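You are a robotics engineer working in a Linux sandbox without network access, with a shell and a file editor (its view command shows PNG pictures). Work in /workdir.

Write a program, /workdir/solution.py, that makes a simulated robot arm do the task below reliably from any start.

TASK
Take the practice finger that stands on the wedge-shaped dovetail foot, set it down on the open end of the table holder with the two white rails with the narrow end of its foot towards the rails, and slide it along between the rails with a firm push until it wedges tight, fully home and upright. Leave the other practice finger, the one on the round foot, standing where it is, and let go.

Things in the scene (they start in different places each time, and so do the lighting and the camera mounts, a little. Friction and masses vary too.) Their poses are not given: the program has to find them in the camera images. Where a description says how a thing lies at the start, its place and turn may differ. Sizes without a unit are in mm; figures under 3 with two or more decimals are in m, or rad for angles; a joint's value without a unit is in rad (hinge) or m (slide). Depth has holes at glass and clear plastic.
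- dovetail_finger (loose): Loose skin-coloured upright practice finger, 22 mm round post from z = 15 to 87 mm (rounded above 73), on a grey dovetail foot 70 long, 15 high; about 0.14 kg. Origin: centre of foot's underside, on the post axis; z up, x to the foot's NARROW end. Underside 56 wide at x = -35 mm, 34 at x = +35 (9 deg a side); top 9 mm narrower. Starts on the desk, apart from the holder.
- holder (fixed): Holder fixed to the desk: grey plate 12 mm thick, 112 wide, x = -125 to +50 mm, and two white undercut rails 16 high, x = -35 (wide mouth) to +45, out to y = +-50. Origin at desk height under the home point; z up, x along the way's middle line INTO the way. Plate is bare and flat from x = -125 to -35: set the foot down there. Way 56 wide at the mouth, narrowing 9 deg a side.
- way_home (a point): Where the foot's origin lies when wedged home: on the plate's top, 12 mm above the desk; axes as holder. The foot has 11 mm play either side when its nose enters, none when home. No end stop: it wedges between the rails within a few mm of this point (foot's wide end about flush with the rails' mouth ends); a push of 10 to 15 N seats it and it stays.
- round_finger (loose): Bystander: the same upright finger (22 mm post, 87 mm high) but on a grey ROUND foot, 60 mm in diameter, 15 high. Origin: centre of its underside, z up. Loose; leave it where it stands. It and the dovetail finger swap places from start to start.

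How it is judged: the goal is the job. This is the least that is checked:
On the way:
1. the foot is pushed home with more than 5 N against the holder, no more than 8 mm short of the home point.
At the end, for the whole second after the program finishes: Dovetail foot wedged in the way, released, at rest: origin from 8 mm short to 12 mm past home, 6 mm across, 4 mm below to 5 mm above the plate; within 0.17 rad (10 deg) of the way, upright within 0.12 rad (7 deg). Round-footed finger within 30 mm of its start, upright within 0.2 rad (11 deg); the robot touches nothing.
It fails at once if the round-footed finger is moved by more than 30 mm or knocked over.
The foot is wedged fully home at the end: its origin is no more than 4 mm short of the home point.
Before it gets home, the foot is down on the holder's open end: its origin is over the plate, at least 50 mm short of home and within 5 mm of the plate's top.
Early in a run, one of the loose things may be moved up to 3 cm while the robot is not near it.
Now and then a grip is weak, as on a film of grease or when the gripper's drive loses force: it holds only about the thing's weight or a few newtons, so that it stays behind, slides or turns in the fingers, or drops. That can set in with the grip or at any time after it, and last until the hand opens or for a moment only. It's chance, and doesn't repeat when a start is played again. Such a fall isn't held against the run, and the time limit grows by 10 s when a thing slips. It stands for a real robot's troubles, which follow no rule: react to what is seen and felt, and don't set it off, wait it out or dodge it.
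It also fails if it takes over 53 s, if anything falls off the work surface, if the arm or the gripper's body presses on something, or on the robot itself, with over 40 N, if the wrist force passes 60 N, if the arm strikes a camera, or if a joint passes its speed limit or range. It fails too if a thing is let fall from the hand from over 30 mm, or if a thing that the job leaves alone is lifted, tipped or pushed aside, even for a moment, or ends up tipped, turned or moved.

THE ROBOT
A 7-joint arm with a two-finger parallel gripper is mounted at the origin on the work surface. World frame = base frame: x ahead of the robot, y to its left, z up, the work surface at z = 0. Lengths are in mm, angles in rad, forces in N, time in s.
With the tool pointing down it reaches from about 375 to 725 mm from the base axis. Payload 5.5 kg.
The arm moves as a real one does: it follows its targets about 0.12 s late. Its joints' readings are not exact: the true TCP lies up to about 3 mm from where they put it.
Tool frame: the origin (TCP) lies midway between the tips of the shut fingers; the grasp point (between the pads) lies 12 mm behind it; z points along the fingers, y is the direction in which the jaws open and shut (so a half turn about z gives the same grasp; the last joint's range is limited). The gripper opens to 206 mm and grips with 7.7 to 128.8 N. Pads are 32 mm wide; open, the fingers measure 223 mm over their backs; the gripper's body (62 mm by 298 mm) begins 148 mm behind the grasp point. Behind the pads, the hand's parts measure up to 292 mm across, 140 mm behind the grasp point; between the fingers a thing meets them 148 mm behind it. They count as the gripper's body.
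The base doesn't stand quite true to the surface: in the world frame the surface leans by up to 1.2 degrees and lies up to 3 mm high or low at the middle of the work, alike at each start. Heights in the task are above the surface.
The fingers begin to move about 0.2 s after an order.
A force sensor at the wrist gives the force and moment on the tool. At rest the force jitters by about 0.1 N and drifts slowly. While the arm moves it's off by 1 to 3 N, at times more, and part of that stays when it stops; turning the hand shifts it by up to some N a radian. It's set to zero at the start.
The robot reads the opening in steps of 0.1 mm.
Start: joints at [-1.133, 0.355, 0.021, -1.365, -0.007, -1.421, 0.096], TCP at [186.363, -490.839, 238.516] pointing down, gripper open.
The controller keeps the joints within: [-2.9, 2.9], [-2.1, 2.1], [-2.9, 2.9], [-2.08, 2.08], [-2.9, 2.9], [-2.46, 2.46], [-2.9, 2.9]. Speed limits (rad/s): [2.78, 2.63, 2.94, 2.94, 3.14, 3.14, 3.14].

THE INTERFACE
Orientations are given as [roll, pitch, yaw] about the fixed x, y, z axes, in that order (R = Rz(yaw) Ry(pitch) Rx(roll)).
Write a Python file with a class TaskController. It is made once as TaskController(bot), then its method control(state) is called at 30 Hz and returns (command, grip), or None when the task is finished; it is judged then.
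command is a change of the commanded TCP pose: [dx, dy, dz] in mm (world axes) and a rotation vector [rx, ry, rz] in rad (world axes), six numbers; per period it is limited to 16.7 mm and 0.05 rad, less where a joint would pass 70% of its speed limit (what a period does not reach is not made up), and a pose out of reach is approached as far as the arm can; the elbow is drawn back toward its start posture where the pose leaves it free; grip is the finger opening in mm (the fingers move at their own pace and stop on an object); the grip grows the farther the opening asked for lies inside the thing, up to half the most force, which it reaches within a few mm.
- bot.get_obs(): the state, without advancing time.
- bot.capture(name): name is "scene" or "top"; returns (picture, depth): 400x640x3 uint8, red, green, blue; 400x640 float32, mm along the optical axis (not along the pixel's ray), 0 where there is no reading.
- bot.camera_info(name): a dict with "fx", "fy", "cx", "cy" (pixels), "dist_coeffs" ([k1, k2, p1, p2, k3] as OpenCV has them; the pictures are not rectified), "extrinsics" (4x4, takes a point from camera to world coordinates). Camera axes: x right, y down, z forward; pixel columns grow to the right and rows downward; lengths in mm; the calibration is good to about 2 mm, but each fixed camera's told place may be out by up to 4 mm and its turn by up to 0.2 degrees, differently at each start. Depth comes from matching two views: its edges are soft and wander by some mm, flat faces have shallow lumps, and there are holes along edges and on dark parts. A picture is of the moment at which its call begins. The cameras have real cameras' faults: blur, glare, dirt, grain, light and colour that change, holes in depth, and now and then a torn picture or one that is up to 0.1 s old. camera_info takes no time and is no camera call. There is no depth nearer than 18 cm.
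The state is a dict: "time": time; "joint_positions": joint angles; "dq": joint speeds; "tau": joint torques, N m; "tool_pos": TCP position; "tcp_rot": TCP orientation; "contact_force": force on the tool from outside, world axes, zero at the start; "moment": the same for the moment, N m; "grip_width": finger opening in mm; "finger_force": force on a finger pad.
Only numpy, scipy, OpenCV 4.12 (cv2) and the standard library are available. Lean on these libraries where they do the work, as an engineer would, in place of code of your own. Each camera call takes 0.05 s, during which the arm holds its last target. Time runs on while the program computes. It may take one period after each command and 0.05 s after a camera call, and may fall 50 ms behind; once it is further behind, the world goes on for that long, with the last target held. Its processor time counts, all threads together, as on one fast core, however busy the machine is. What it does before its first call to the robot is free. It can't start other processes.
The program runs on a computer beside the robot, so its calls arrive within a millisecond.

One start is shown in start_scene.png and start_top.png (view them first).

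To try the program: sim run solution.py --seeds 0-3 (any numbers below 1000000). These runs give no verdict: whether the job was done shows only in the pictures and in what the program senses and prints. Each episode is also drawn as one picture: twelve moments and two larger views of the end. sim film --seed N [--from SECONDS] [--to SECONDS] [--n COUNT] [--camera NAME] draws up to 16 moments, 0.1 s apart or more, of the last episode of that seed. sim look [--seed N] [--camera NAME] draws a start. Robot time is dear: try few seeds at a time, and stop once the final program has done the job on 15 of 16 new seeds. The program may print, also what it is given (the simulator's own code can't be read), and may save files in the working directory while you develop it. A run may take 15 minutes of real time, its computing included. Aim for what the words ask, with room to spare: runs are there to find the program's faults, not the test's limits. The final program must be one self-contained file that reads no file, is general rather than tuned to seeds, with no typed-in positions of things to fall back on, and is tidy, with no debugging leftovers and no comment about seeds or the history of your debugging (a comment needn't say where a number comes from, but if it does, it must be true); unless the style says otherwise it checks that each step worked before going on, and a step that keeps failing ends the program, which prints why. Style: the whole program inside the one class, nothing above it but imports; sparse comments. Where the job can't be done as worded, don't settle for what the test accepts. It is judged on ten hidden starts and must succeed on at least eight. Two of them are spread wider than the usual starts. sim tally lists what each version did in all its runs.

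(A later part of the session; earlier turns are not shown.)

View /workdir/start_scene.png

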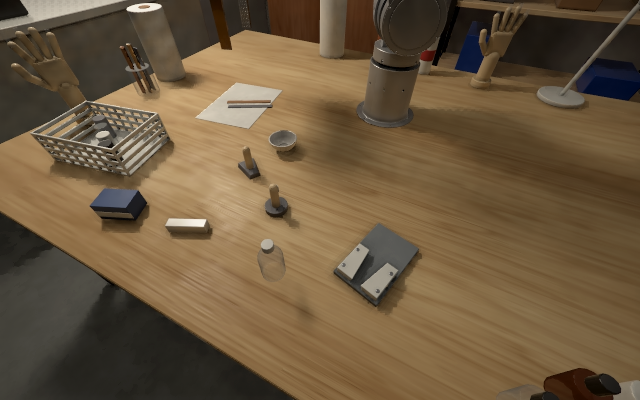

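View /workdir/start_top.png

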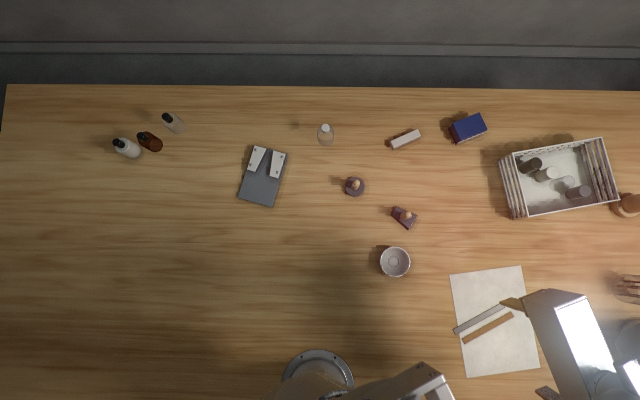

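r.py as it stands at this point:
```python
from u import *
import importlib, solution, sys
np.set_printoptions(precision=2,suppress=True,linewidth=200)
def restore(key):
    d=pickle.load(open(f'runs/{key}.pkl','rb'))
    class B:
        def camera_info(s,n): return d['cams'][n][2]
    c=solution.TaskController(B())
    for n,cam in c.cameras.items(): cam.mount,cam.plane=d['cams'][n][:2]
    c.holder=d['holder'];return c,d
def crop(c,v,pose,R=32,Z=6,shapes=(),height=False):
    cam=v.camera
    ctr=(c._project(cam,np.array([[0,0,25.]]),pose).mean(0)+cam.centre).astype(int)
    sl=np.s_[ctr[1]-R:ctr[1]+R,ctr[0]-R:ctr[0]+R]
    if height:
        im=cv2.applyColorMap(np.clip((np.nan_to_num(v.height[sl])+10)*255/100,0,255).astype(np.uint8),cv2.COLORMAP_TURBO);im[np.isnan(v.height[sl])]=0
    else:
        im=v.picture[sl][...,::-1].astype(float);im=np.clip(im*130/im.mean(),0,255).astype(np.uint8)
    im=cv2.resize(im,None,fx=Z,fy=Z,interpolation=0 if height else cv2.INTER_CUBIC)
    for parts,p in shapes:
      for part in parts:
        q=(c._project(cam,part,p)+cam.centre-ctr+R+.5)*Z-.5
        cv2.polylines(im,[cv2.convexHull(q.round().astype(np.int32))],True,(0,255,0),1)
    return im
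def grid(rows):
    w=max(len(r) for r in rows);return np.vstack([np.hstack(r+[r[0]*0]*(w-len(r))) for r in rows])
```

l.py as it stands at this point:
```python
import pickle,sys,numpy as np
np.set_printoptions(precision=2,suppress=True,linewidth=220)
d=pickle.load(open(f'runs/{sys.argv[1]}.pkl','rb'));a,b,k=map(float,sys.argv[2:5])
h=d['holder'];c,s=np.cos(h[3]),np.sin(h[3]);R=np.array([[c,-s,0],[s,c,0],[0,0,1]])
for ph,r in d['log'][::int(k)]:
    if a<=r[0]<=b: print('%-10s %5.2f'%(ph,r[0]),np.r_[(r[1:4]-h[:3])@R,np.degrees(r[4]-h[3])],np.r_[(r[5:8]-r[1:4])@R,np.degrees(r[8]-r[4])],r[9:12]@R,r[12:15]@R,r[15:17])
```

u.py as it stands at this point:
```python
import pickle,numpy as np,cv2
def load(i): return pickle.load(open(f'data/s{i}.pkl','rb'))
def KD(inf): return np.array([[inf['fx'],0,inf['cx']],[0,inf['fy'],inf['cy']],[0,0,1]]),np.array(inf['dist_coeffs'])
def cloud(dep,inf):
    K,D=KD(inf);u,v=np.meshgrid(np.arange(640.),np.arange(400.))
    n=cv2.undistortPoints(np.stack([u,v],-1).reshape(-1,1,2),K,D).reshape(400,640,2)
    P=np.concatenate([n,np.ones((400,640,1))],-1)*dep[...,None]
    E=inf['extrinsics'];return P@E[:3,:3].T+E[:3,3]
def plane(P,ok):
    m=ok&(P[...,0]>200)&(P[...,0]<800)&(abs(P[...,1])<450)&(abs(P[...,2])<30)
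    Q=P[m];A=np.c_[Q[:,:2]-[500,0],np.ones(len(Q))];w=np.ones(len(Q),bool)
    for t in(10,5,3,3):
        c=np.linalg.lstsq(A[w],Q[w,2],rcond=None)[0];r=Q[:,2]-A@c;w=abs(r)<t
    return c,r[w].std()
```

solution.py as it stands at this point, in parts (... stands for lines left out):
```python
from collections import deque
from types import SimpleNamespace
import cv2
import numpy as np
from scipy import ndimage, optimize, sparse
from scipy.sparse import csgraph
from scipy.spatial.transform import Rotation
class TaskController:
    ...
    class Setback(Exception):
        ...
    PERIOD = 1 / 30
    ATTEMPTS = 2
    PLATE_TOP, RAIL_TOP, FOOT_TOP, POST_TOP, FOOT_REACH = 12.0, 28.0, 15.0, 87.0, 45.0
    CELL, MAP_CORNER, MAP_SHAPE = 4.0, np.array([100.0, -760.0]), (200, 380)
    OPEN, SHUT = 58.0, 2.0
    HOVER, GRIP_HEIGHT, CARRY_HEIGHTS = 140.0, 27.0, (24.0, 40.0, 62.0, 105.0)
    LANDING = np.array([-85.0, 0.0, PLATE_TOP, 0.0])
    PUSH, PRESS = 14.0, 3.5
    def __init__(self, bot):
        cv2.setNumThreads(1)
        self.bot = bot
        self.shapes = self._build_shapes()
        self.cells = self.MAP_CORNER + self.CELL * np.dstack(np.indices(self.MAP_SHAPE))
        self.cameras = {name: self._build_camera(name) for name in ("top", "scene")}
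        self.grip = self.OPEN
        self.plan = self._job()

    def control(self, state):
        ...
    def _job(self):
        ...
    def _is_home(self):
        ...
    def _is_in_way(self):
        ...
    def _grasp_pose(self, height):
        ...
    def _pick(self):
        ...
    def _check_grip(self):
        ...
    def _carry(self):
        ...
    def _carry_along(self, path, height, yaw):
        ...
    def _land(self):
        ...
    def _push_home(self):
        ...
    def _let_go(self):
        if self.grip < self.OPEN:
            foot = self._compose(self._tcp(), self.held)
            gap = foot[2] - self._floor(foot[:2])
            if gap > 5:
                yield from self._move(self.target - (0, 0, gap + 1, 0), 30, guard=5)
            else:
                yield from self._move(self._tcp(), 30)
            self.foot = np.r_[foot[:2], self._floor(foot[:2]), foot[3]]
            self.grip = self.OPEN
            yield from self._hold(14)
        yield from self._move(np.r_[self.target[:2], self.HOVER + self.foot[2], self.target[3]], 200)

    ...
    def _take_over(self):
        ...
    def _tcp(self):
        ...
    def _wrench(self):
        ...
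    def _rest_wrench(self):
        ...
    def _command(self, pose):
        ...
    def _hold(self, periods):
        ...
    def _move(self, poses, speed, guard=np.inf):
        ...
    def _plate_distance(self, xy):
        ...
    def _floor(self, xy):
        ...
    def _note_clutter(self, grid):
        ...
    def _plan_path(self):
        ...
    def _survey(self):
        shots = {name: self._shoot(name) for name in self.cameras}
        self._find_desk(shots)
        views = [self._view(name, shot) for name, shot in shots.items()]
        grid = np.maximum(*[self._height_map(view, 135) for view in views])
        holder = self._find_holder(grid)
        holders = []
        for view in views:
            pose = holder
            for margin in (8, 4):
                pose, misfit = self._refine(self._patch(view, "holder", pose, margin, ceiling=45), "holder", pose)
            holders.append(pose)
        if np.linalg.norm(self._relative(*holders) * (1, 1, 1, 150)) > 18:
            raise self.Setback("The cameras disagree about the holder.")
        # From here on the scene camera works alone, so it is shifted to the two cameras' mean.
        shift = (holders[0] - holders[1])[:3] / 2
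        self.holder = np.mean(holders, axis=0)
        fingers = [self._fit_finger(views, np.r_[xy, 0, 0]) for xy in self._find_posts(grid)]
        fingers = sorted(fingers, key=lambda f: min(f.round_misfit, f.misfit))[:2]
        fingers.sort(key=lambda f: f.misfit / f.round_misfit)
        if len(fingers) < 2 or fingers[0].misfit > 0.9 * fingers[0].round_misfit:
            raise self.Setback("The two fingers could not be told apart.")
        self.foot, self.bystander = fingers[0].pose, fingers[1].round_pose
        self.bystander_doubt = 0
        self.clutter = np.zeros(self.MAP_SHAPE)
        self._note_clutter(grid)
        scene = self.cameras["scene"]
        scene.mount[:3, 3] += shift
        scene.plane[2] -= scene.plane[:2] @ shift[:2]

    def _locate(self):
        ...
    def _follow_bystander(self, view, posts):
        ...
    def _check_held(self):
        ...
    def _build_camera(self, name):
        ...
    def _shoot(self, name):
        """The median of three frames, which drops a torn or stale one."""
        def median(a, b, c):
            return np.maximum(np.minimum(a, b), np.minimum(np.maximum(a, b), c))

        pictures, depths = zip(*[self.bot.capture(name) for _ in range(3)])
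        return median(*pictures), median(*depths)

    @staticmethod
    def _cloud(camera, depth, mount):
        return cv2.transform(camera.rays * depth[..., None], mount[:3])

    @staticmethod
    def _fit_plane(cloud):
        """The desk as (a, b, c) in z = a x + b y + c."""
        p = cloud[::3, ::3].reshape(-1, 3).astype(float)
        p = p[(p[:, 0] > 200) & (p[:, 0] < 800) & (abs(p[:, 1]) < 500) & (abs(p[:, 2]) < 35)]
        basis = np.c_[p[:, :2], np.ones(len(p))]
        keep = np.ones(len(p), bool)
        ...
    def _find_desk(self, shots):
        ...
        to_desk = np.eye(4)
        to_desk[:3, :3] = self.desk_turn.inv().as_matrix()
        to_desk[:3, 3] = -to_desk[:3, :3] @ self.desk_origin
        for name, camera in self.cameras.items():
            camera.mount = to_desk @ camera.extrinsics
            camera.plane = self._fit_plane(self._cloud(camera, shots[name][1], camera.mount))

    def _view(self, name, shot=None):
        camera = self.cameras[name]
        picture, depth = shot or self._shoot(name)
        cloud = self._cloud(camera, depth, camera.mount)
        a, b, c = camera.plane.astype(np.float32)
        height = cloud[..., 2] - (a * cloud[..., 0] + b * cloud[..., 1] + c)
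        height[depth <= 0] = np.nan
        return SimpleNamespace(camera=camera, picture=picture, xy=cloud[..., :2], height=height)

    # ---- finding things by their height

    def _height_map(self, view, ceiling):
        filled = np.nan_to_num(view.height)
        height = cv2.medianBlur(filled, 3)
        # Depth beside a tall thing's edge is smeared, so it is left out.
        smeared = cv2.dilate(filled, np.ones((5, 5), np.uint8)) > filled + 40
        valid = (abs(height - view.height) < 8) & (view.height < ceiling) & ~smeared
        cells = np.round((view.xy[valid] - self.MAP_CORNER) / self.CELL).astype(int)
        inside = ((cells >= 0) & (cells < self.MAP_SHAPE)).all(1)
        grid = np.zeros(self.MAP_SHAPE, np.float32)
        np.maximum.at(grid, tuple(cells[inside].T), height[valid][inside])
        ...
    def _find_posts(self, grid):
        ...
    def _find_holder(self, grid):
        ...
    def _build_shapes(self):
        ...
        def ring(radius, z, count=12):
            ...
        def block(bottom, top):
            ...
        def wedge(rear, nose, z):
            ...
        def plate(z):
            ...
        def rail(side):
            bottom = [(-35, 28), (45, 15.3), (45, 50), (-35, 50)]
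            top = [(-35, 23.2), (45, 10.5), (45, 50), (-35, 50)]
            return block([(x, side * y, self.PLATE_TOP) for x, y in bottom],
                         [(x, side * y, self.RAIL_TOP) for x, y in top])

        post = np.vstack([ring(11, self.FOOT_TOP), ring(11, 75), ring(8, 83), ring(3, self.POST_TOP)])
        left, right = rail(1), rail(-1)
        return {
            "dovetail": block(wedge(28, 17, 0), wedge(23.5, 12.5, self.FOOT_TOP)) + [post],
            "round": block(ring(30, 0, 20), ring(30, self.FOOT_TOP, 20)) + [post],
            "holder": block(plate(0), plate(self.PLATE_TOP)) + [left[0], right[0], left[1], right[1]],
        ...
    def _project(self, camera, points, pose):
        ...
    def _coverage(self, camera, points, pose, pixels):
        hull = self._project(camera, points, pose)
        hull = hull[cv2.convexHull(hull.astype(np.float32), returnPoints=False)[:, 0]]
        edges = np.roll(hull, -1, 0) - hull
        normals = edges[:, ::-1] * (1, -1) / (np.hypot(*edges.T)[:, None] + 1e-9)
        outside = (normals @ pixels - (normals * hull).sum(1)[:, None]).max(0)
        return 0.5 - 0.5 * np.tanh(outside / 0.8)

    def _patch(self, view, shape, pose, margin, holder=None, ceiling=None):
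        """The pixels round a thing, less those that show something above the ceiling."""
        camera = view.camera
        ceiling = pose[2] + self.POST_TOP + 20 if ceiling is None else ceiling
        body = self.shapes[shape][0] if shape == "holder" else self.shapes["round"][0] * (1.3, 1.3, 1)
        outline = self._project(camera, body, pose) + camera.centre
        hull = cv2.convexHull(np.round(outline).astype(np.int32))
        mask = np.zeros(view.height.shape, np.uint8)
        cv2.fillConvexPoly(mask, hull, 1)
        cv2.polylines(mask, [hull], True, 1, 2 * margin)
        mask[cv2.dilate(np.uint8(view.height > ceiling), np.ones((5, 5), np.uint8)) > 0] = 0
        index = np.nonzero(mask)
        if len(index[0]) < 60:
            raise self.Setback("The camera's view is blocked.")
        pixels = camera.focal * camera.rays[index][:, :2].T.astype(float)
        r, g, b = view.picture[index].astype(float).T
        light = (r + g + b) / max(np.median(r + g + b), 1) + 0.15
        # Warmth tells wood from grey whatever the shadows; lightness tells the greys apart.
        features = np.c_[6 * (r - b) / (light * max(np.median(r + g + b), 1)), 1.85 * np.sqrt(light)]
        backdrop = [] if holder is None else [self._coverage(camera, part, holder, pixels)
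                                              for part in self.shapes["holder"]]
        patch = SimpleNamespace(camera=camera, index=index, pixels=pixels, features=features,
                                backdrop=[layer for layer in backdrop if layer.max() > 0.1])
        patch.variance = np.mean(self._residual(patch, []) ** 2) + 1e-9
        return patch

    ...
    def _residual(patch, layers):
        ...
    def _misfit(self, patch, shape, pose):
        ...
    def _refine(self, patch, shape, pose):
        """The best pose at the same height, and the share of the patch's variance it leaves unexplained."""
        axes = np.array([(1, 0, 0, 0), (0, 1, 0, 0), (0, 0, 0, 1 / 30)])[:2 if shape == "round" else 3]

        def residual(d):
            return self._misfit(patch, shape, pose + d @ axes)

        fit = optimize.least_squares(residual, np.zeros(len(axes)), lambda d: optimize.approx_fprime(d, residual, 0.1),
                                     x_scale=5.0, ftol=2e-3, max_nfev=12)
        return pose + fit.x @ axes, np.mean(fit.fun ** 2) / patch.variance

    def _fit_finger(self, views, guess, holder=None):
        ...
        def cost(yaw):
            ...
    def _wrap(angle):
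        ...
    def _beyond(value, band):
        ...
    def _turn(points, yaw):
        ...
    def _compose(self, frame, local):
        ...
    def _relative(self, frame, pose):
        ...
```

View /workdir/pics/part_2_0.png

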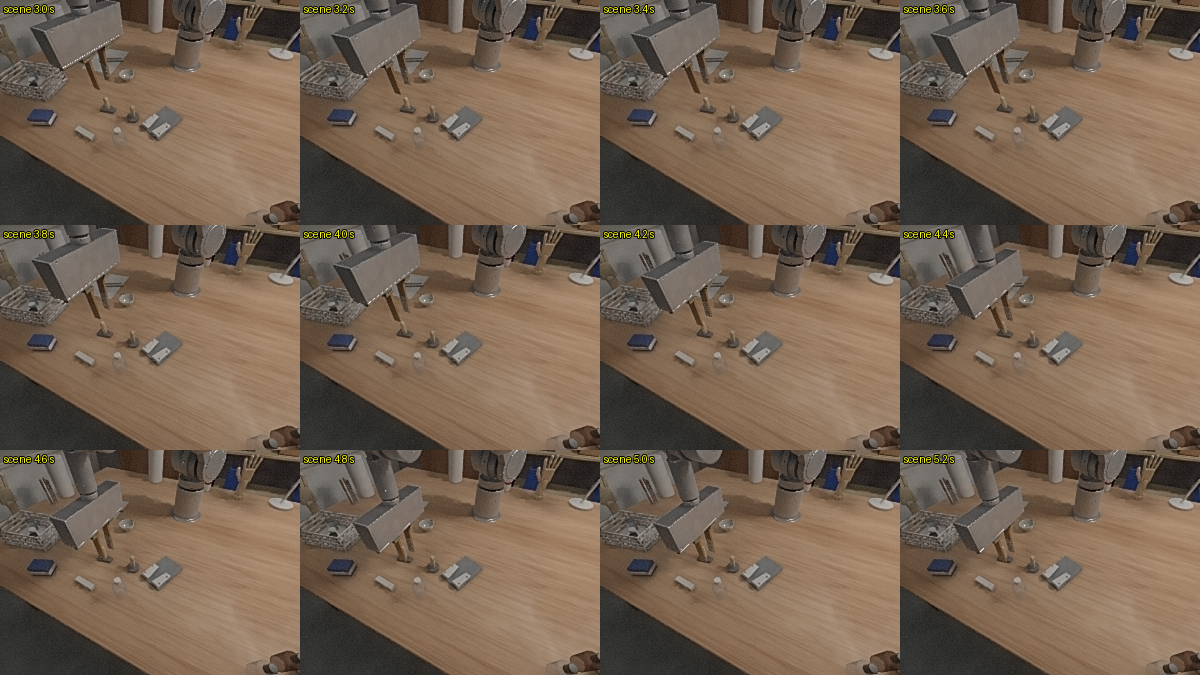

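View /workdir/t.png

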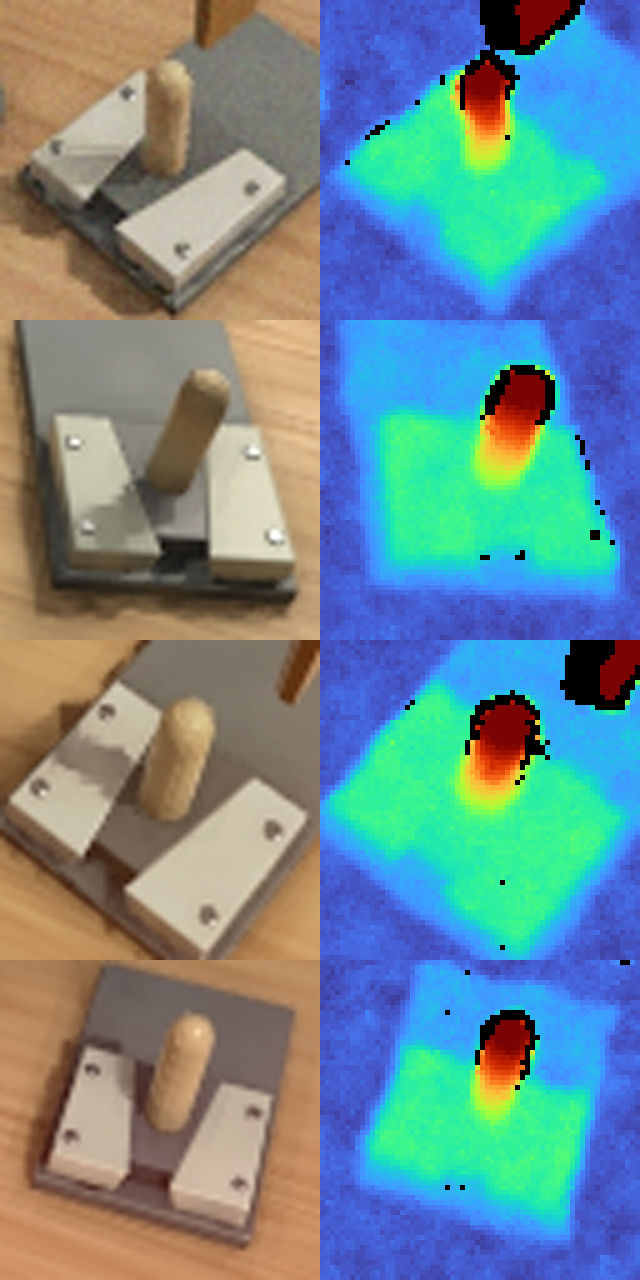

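```bash
cd /workdir; python3 - <<'E'
from r import *
rows=[];big=[]
for k in('391.43','376.72','386.44','399.72'):
    c,d=restore(k);row=[];hr=[]
    for w in d['views']:
        v=c._view(w['name'],w['shot'])
        if w['who'][1]=='_check_held':
            p=c._compose(w['tcp'],w['held']);row.append(crop(c,v,p,Z=5,shapes=[(c.shapes['dovetail'][:1],p)]));hr.append(crop(c,v,p,Z=5,height=True))
    rows.append(row+hr[:3])
    # rectified at rail-top height
    im=np.mean([w['shot'][0] for w in d['views'][-2:]],0).astype(np.uint8) if k in('386.44','399.72') else d['views'][-1]['shot'][0]
    X,Y=np.meshgrid(np.arange(-70,60,.2),np.arange(-55,55,.2),indexing='ij')
    cam=c.cameras['scene'];q=(c._project(cam,np.c_[X.ravel(),Y.ravel(),np.full(X.size,27.5)],c.holder)+cam.centre).astype(np.float32).reshape(*X.shape,2)
    o=cv2.remap(im[...,::-1],q[...,0],q[...,1],cv2.INTER_LANCZOS4).astype(float);o=np.clip(o*130/o.mean(),0,255).astype(np.uint8)
    for x in(-35,35,45):cv2.line(o,(0,int((x+70)*5)),(550,int((x+70)*5)),(0,255,0),1)
    big.append(o)
cv2.imwrite('t.png',grid(rows));cv2.imwrite('s.png',np.hstack(big))
E
```

View /workdir/t.png

View /workdir/s.png

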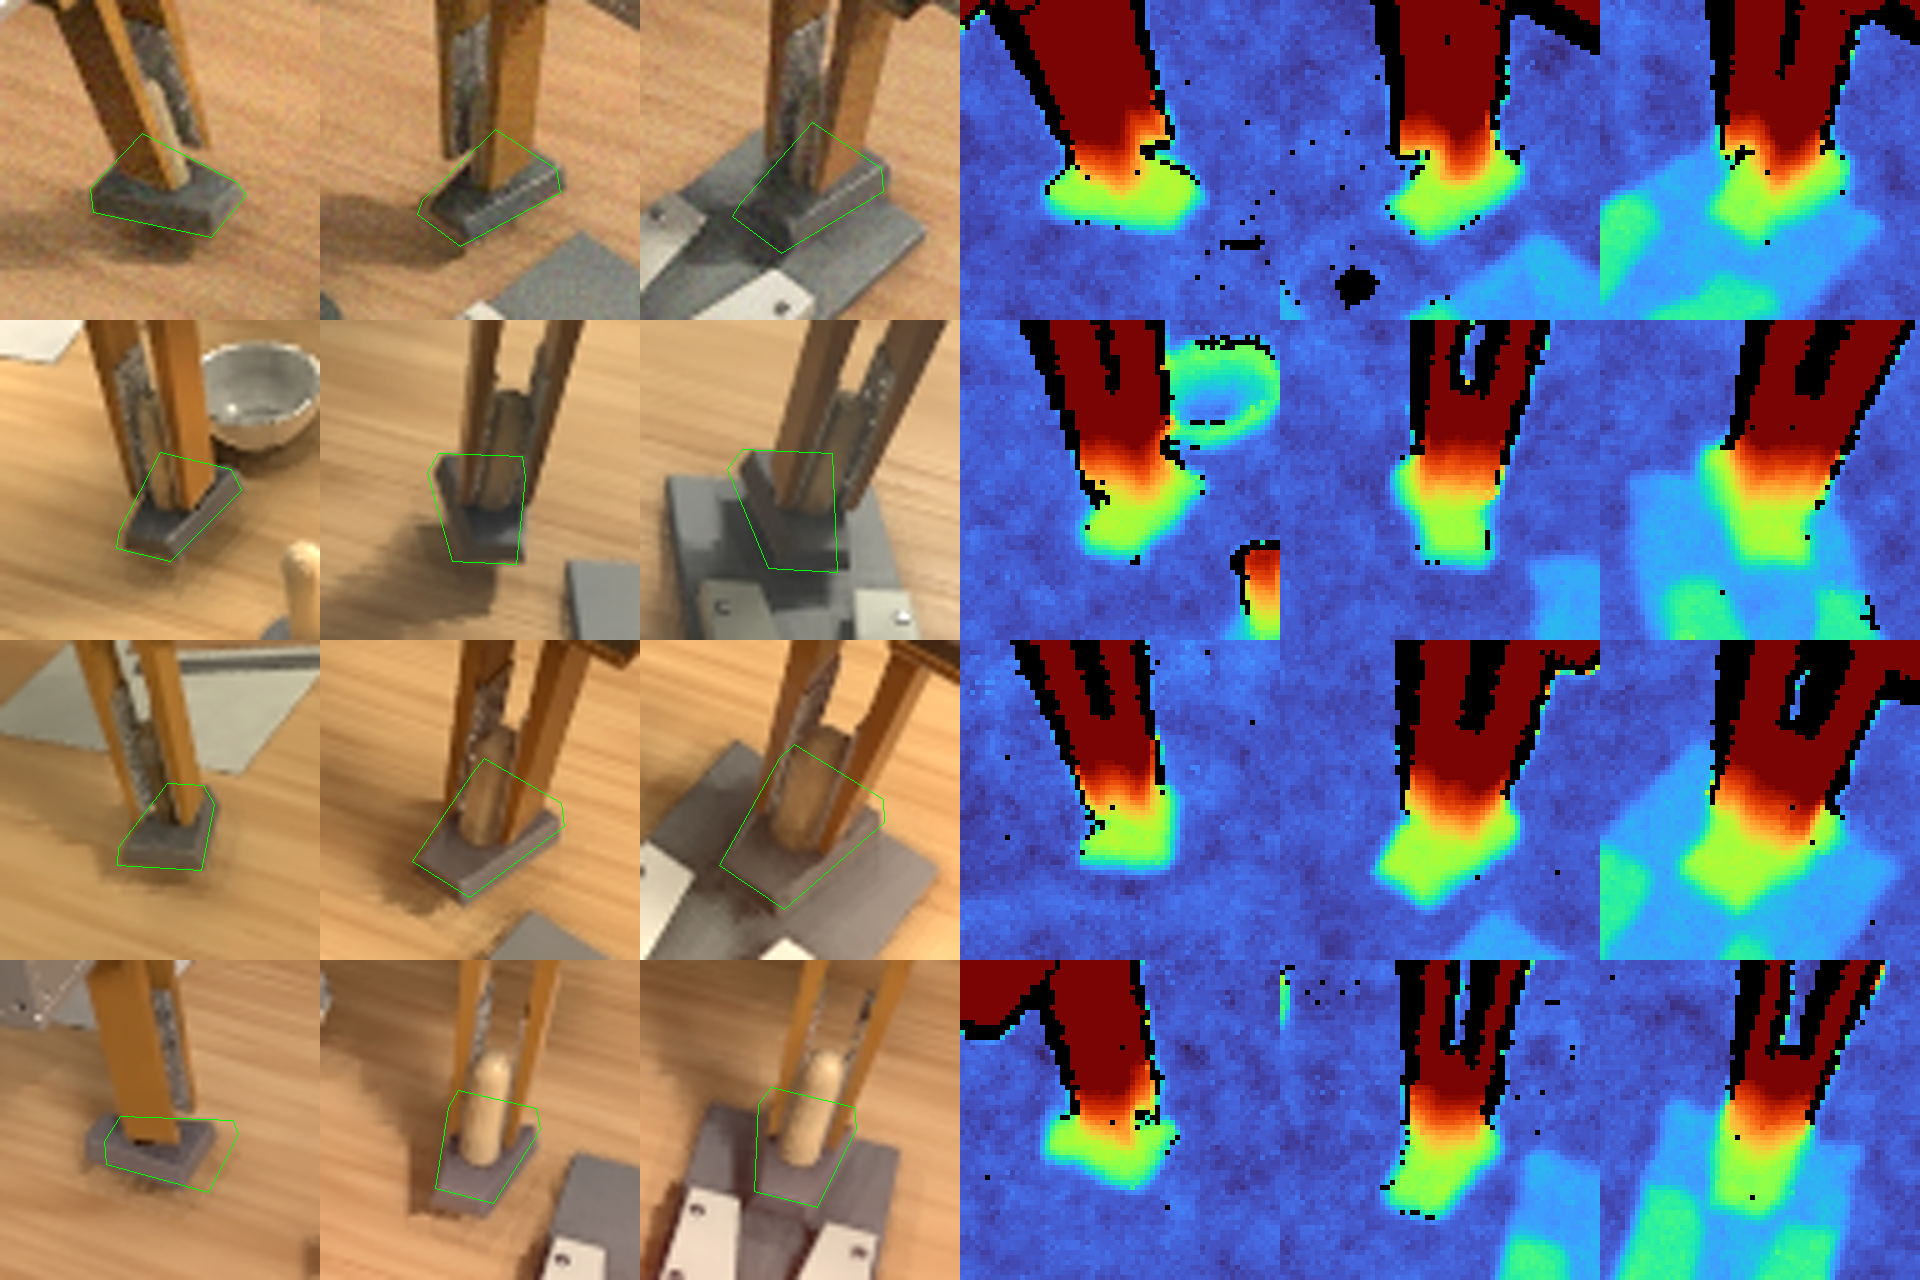

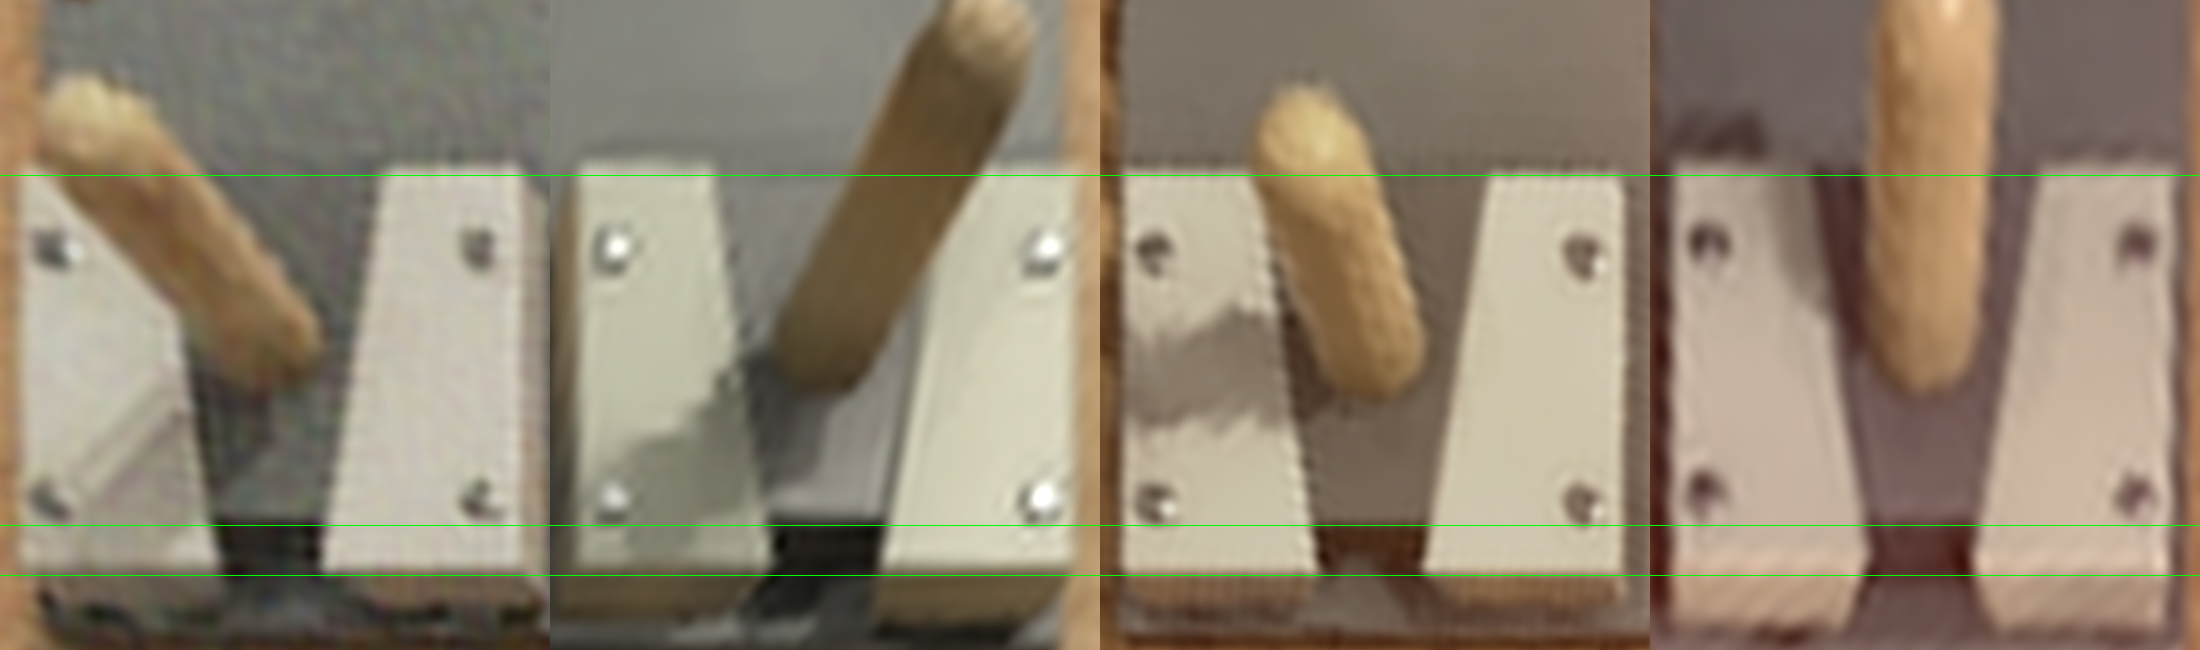

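```bash
cd /workdir; sim film --seed 3 --from 1.9 --to 3.4 --n 16 --camera scene; python3 l.py 399.72 1.8 3.6 4 | cut -c1-60; python3 - <<'E'
from u import *
for i in range(4):
    d=load(i)
    for c in('top','scene'):
        z=[cv2.erode(np.uint8(f[1][100:320,150:500]==0),np.ones((5,5))) for f in d[c]]
        print(i,c,[int(a.sum()) for a in z],int(np.min(z,0).sum()))
E
```

View /workdir/pics/part_3_3.png

```text
picture: /workdir/pics/part_3_3.png
_move       1.82 [ -52.21 -432.97  139.76  -81.23] [ 1.23 -3
_move       1.95 [ -50.72 -434.37  140.29  -81.44] [-0.25 -2
_pick       2.23 [ -52.4  -439.1   141.36  -81.91] [ 1.42  2
_pick       2.37 [ -51.1  -439.08  140.06  -81.78] [ 0.07  2
_pick       2.50 [ -46.99 -440.16  134.16  -81.76] [ -4.12  
_pick       2.63 [ -49.2  -438.16  117.32  -81.72] [ -2.    
_pick       2.77 [ -52.23 -436.17   98.29  -81.72] [  0.94  
_pick       2.90 [ -52.01 -436.31   81.65  -81.72] [  0.63  
_pick       3.03 [ -51.85 -436.4    65.14  -81.73] [  0.38  
_pick       3.17 [ -52.03 -436.24   48.47  -81.74] [  0.49  
_pick       3.30 [ -52.52 -435.86   33.94  -81.75] [ 0.94 -0
_pick       3.43 [ -52.74 -435.69   27.03  -81.76] [ 1.16 -0
_pick       3.57 [ -52.41 -435.97   26.74  -81.76] [ 0.83 -0
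0 top [215, 225, 226, 220] 202
0 scene [690, 896, 947, 947] 443
1 top [250, 232, 229, 237] 218
1 scene [1405, 715, 867, 827] 540
2 top [262, 232, 240, 235] 211
2 scene [782, 970, 946, 737] 558
3 top [327, 341, 340, 360] 310
3 scene [755, 987, 576, 683] 509
```

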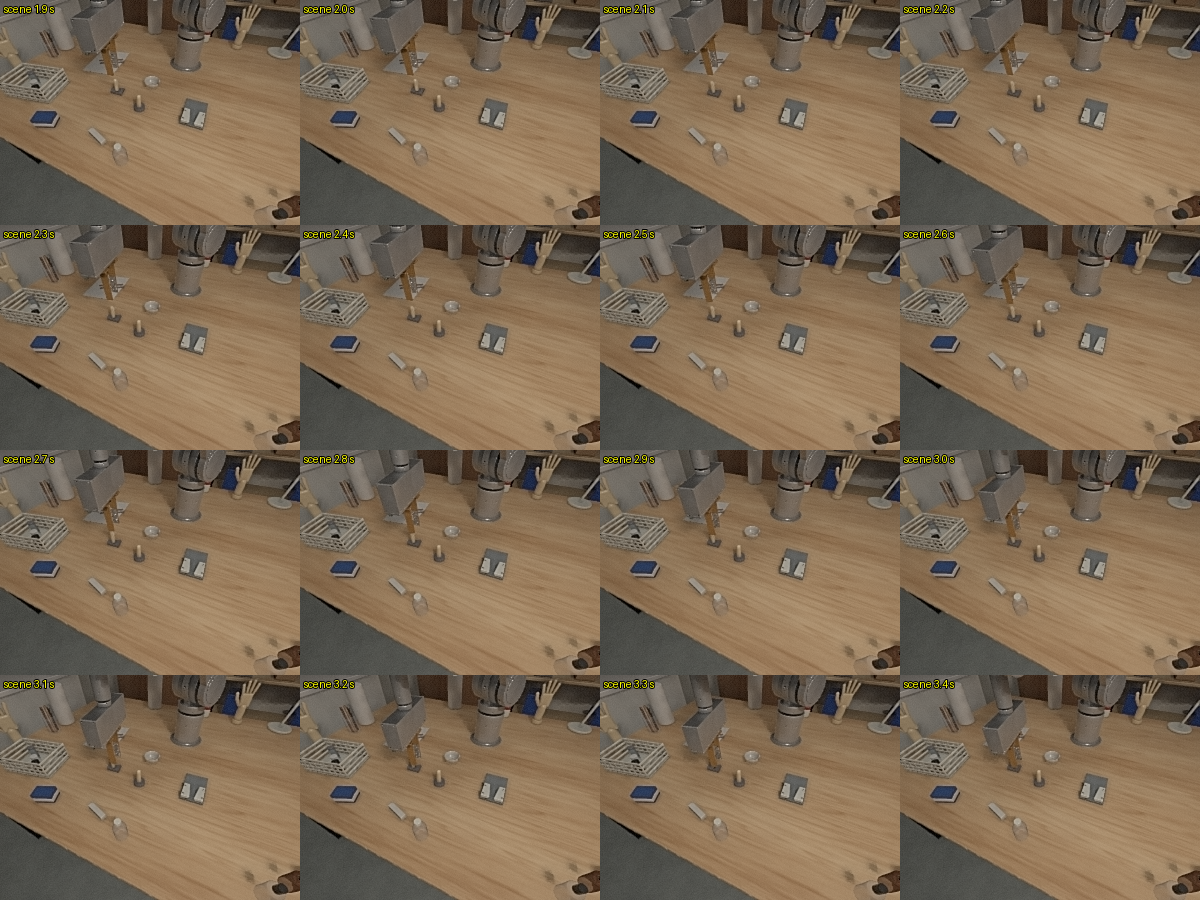

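```bash
cd /workdir; python3 - <<'E'
s=open('solution.py').read()
def rep(a,b):
    global s
    assert s.count(a)==1,a
    s=s.replace(a,b)
def between(a,b,new):
    global s
    i=s.index(a);j=s.index(b,i);s=s[:i]+new+s[j:]
rep('''        height[depth <= 0] = np.nan
        return SimpleNamespace(camera=camera, picture=picture, xy=cloud[..., :2], height=height)
''','''        height[depth <= 0] = np.nan
        return SimpleNamespace(camera=camera, picture=picture, xy=cloud[..., :2], height=height,
                               hidden=np.zeros(height.shape, bool))

    def _look(self):
        """A view from the scene camera, with the gripper's fingers blanked out."""
        view = self._view("scene", self._shoot("scene"))
        hand = self._tcp() + self.bias
        inner = self.state["grip_width"] / 2 - 2
        for side in (1, -1):
            corners = [(x, side * (inner + y), z) for x in (-19, 19) for y, z in ((0, -2), (14, -2), (0, 160), (28, 160))]
            view.hidden |= self._silhouette(view.camera, corners, hand, 0)
        view.height[view.hidden] = np.nan
        return view
''')
rep('''    def _view(self, name, shot=None):
        camera = self.cameras[name]
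        picture, depth = shot or self._shoot(name)
''','''    def _view(self, name, shot):
        camera = self.cameras[name]
        picture, depth = shot
''')
rep('''            "holder": block''','''            "post": [post],
            "holder": block''')
between('    def _patch(','    @staticmethod\n    def _residual','''    def _silhouette(self, camera, points, pose, margin):
        hull = cv2.convexHull(np.int32(np.round(self._project(camera, points, pose) + camera.centre)))
        mask = cv2.fillConvexPoly(np.zeros(camera.rays.shape[:2], np.uint8), hull, 1)
        return cv2.polylines(mask, [hull], True, 1, 2 * margin + 1) > 0

    def _patch(self, view, shape, pose, margin, holder=None):
        """The pixels round a thing, as features, with the parts of the holder that lie behind it."""
        camera = view.camera
        body = self.shapes["round"][0] * (1.3, 1.3, 1) if shape in ("round", "dovetail") else self.shapes[shape][0]
        ceiling = 45 if shape == "holder" else pose[2] + self.POST_TOP + 20
        blocked = cv2.dilate(np.uint8(view.height > ceiling), np.ones((5, 5), np.uint8)) > 0
        index = np.nonzero(self._silhouette(camera, body, pose, margin) & ~blocked & ~view.hidden)
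        if len(index[0]) < 60:
            raise self.Setback("The camera's view is blocked.")
        pixels = camera.focal * camera.rays[index][:, :2].T.astype(float)
        r, g, b = view.picture[index].astype(float).T
        usual = max(np.median(r + g + b), 1)
        light = (r + g + b) / usual + 0.15
        # Warmth tells wood from grey whatever the shadows, lightness tells the greys apart,
        # and relief tells a foot from the equally grey plate.
        warmth = (r - b) / (light * usual)
        relief = np.nan_to_num(np.clip((view.height[index] - pose[2]) / self.FOOT_TOP, 0, 1), nan=0.5)
        features = np.c_[6 * warmth, self.LUM * np.sqrt(light), self.REL * relief]
        backdrop = [] if holder is None else [self._coverage(camera, part, holder, pixels)
                                              for part in self.shapes["holder"]]
        patch = SimpleNamespace(camera=camera, pixels=pixels, features=features,
                                backdrop=[layer for layer in backdrop if layer.max() > 0.1])
        patch.variance = np.mean(self._residual(patch, []) ** 2) + 1e-9
        return patch
    LUM,REL=1.85,0.7

''')
rep('[:2 if shape == "round" else 3]','[:2 if shape in ("round", "post") else 3]')
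rep(', margin, ceiling=45)',', margin)')
rep("        self.grip = self.OPEN\n        self.plan","        self.grip = self.OPEN\n        self.bias = np.zeros(4)\n        self.plan")
open('solution.py','w').write(s)
E
cat >> r.py <<'E'
def look(c,w,width):
    c._shoot=lambda n:w['shot'];c._tcp=lambda:w['tcp'];c.state={'grip_width':width};return c._look()
E
cat > t3.py <<'E'
from r import *
rows=[]
for k in('391.43','376.72','386.44','399.72'):
    c,d=restore(k);row=[];print(k)
    v0=c._view('scene',d['views'][1]['shot'])
    for L,Rl in((1.85,0),(1.85,.7),(4,0),(8,0)):
        c.LUM,c.REL=L,Rl
        h=c._refine(c._patch(v0,'holder',c.holder,4),'holder',c.holder)
        v=look(c,d['views'][-1],58);p=c._compose(c.holder,np.array([-5,0,12,0.]))
        for m in(5,3): p,e=c._refine(c._patch(v,'post',p,m,c.holder),'post',p)
        print('  ',L,Rl,'holder',c._relative(c.holder,h[0]),'post',c._relative(c.holder,p),round(e,2))
        if (L,Rl)==(1.85,0): row+=[crop(c,v0,c.holder,Z=5,shapes=[(c.shapes['holder'],c.holder)]),crop(c,v,c.holder,Z=5,shapes=[(c.shapes['post'],p)])]
    c.LUM=1.85
    for w in d['views']:
        if w['who'][1]=='_check_held':
            v=look(c,w,21);p=c._compose(w['tcp'],w['held'])
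            hs=v.height[(np.linalg.norm(v.xy-p[:2],axis=-1)<42)&(v.height>6)&(v.height<w['tcp'][2])]
            hist=cv2.GaussianBlur(np.bincount(hs.round().astype(int),minlength=80).astype(float)[:,None],(1,9),1.5).ravel()
            out=[]
            for c.REL in(0,1.5,.7):
                q=p
                for m in (5,3): q,e=c._refine(c._patch(v,'dovetail',q,m,c.holder),'dovetail',q)
                out.append(np.r_[(c._relative(w['tcp'],q)*[1,1,1,57.3])[[0,1,3]],e])
            print('   z exp %.1f seen %d n %d peak %.1f'%(p[2],hist.argmax()-15,len(hs),hist.max()),*out)
            v.picture=v.picture.copy();v.picture[v.hidden]//=2
            row.append(crop(c,v,p,Z=5,shapes=[(c.shapes['dovetail'][:1],q)]))
    rows.append(row)
cv2.imwrite('t.png',grid(rows))
E
python3 t3.py
```

View /workdir/t.png

```text
391.43
   1.85 0 holder [ 0.01 -0.    0.   -0.  ] post [-1.71 -1.31 12.    0.  ] 0.27
   1.85 0.7 holder [-0.01 -0.25  0.   -0.  ] post [-1.21 -0.88 12.    0.  ] 0.36
   4 0 holder [-0.22 -0.12  0.    0.  ] post [-3.08 -2.07 12.    0.  ] 0.48
   8 0 holder [-0.32 -0.18  0.    0.01] post [-8.11 -6.04 12.    0.  ] 0.6
   z exp 25.9 seen 24 n 260 peak 18.2 [ 1.71 -2.4  -0.84  0.38] [ 0.71 -2.04  2.4   0.24] [ 1.53 -2.47  0.59  0.32]
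   z exp 23.8 seen 24 n 212 peak 12.9 [-3.9   1.34  5.03  0.31] [-2.18  3.69  6.    0.22] [-3.3   2.2   5.86  0.28]
   z exp 23.5 seen -3 n 478 peak 48.7 [0.24 0.01 3.68 0.64] [-2.05  3.74  4.09  0.25] [-1.82  2.34  4.58  0.44]
376.72
   1.85 0 holder [ 0.01 -0.01  0.   -0.  ] post [-0.27 -0.48 12.    0.  ] 0.18
   1.85 0.7 holder [ 0.08 -0.04  0.   -0.  ] post [ 0.19 -0.75 12.    0.  ] 0.27
   4 0 holder [-0.04  0.02  0.   -0.  ] post [ 4.54 -3.19 12.    0.  ] 0.29
   8 0 holder [-0.05  0.03  0.    0.  ] post [ 7.38 -4.8  12.    0.  ] 0.3
   z exp 25.6 seen 25 n 250 peak 14.6 [-2.38  4.28  2.89  0.37] [0.63 4.98 3.12 0.23] [-1.52  4.23  3.33  0.31]
   z exp 24.1 seen 24 n 212 peak 15.1 [-0.58  3.99 -2.69  0.3 ] [ 3.05  4.19 -0.05  0.15] [ 0.44  4.19 -1.83  0.25]
   z exp 24.0 seen -3 n 503 peak 49.4 [ 21.94  -8.39 -14.48   0.43] [ 4.61  3.13 -0.81  0.26] [ 5.79  2.01 -4.73  0.46]
386.44
   1.85 0 holder [ 0. -0.  0. -0.] post [-0.27 -0.45 12.    0.  ] 0.47
   1.85 0.7 holder [ 0.08 -0.07  0.   -0.  ] post [ 0.36 -0.31 12.    0.  ] 0.56
   4 0 holder [ 0.   -0.18  0.   -0.  ] post [-3.05 -0.42 12.    0.  ] 0.64
   8 0 holder [ 0.01 -0.26  0.   -0.  ] post [-7.56 -0.65 12.    0.  ] 0.69
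   z exp 25.7 seen 25 n 205 peak 14.0 [ 1.13 -3.24  0.81  0.25] [-0.95 -4.03  0.57  0.14] [ 0.59 -3.43  0.82  0.2 ]
   z exp 24.5 seen 25 n 320 peak 25.5 [ 3.68  2.9  -0.27  0.37] [2.78 2.09 3.2  0.2 ] [4.14 2.85 0.74 0.29]
   z exp 23.8 seen -2 n 636 peak 52.6 [11.49 -6.3   2.64  0.43] [3.5  1.35 0.71 0.18] [ 7.46  1.15 -0.46  0.35]
399.72
   1.85 0 holder [ 0.01 -0.01  0.   -0.  ] post [-2.3  -0.66 12.    0.  ] 0.32
   1.85 0.7 holder [-0.08 -0.35  0.   -0.01] post [-0.95 -0.76 12.    0.  ] 0.43
   4 0 holder [-0.3  -0.34  0.   -0.  ] post [-4.49  0.5  12.    0.  ] 0.39
   8 0 holder [-0.48 -0.5   0.   -0.  ] post [-5.85  1.27 12.    0.  ] 0.4
   z exp 25.5 seen 23 n 174 peak 11.5 [12.61  1.44 -2.84  0.11] [11.16  6.82 -3.93  0.13] [11.99  3.49 -3.89  0.13]
   z exp 25.2 seen 23 n 195 peak 14.6 [11.49  2.15 -2.22  0.3 ] [14.42  1.83 -2.53  0.14] [12.12  1.96 -2.34  0.22]
   z exp 24.0 seen -2 n 342 peak 27.0 [15.63 -2.41  1.8   0.63] [ 9.36 -0.63 -1.65  0.16] [16.85 -1.93  1.26  0.35]
```

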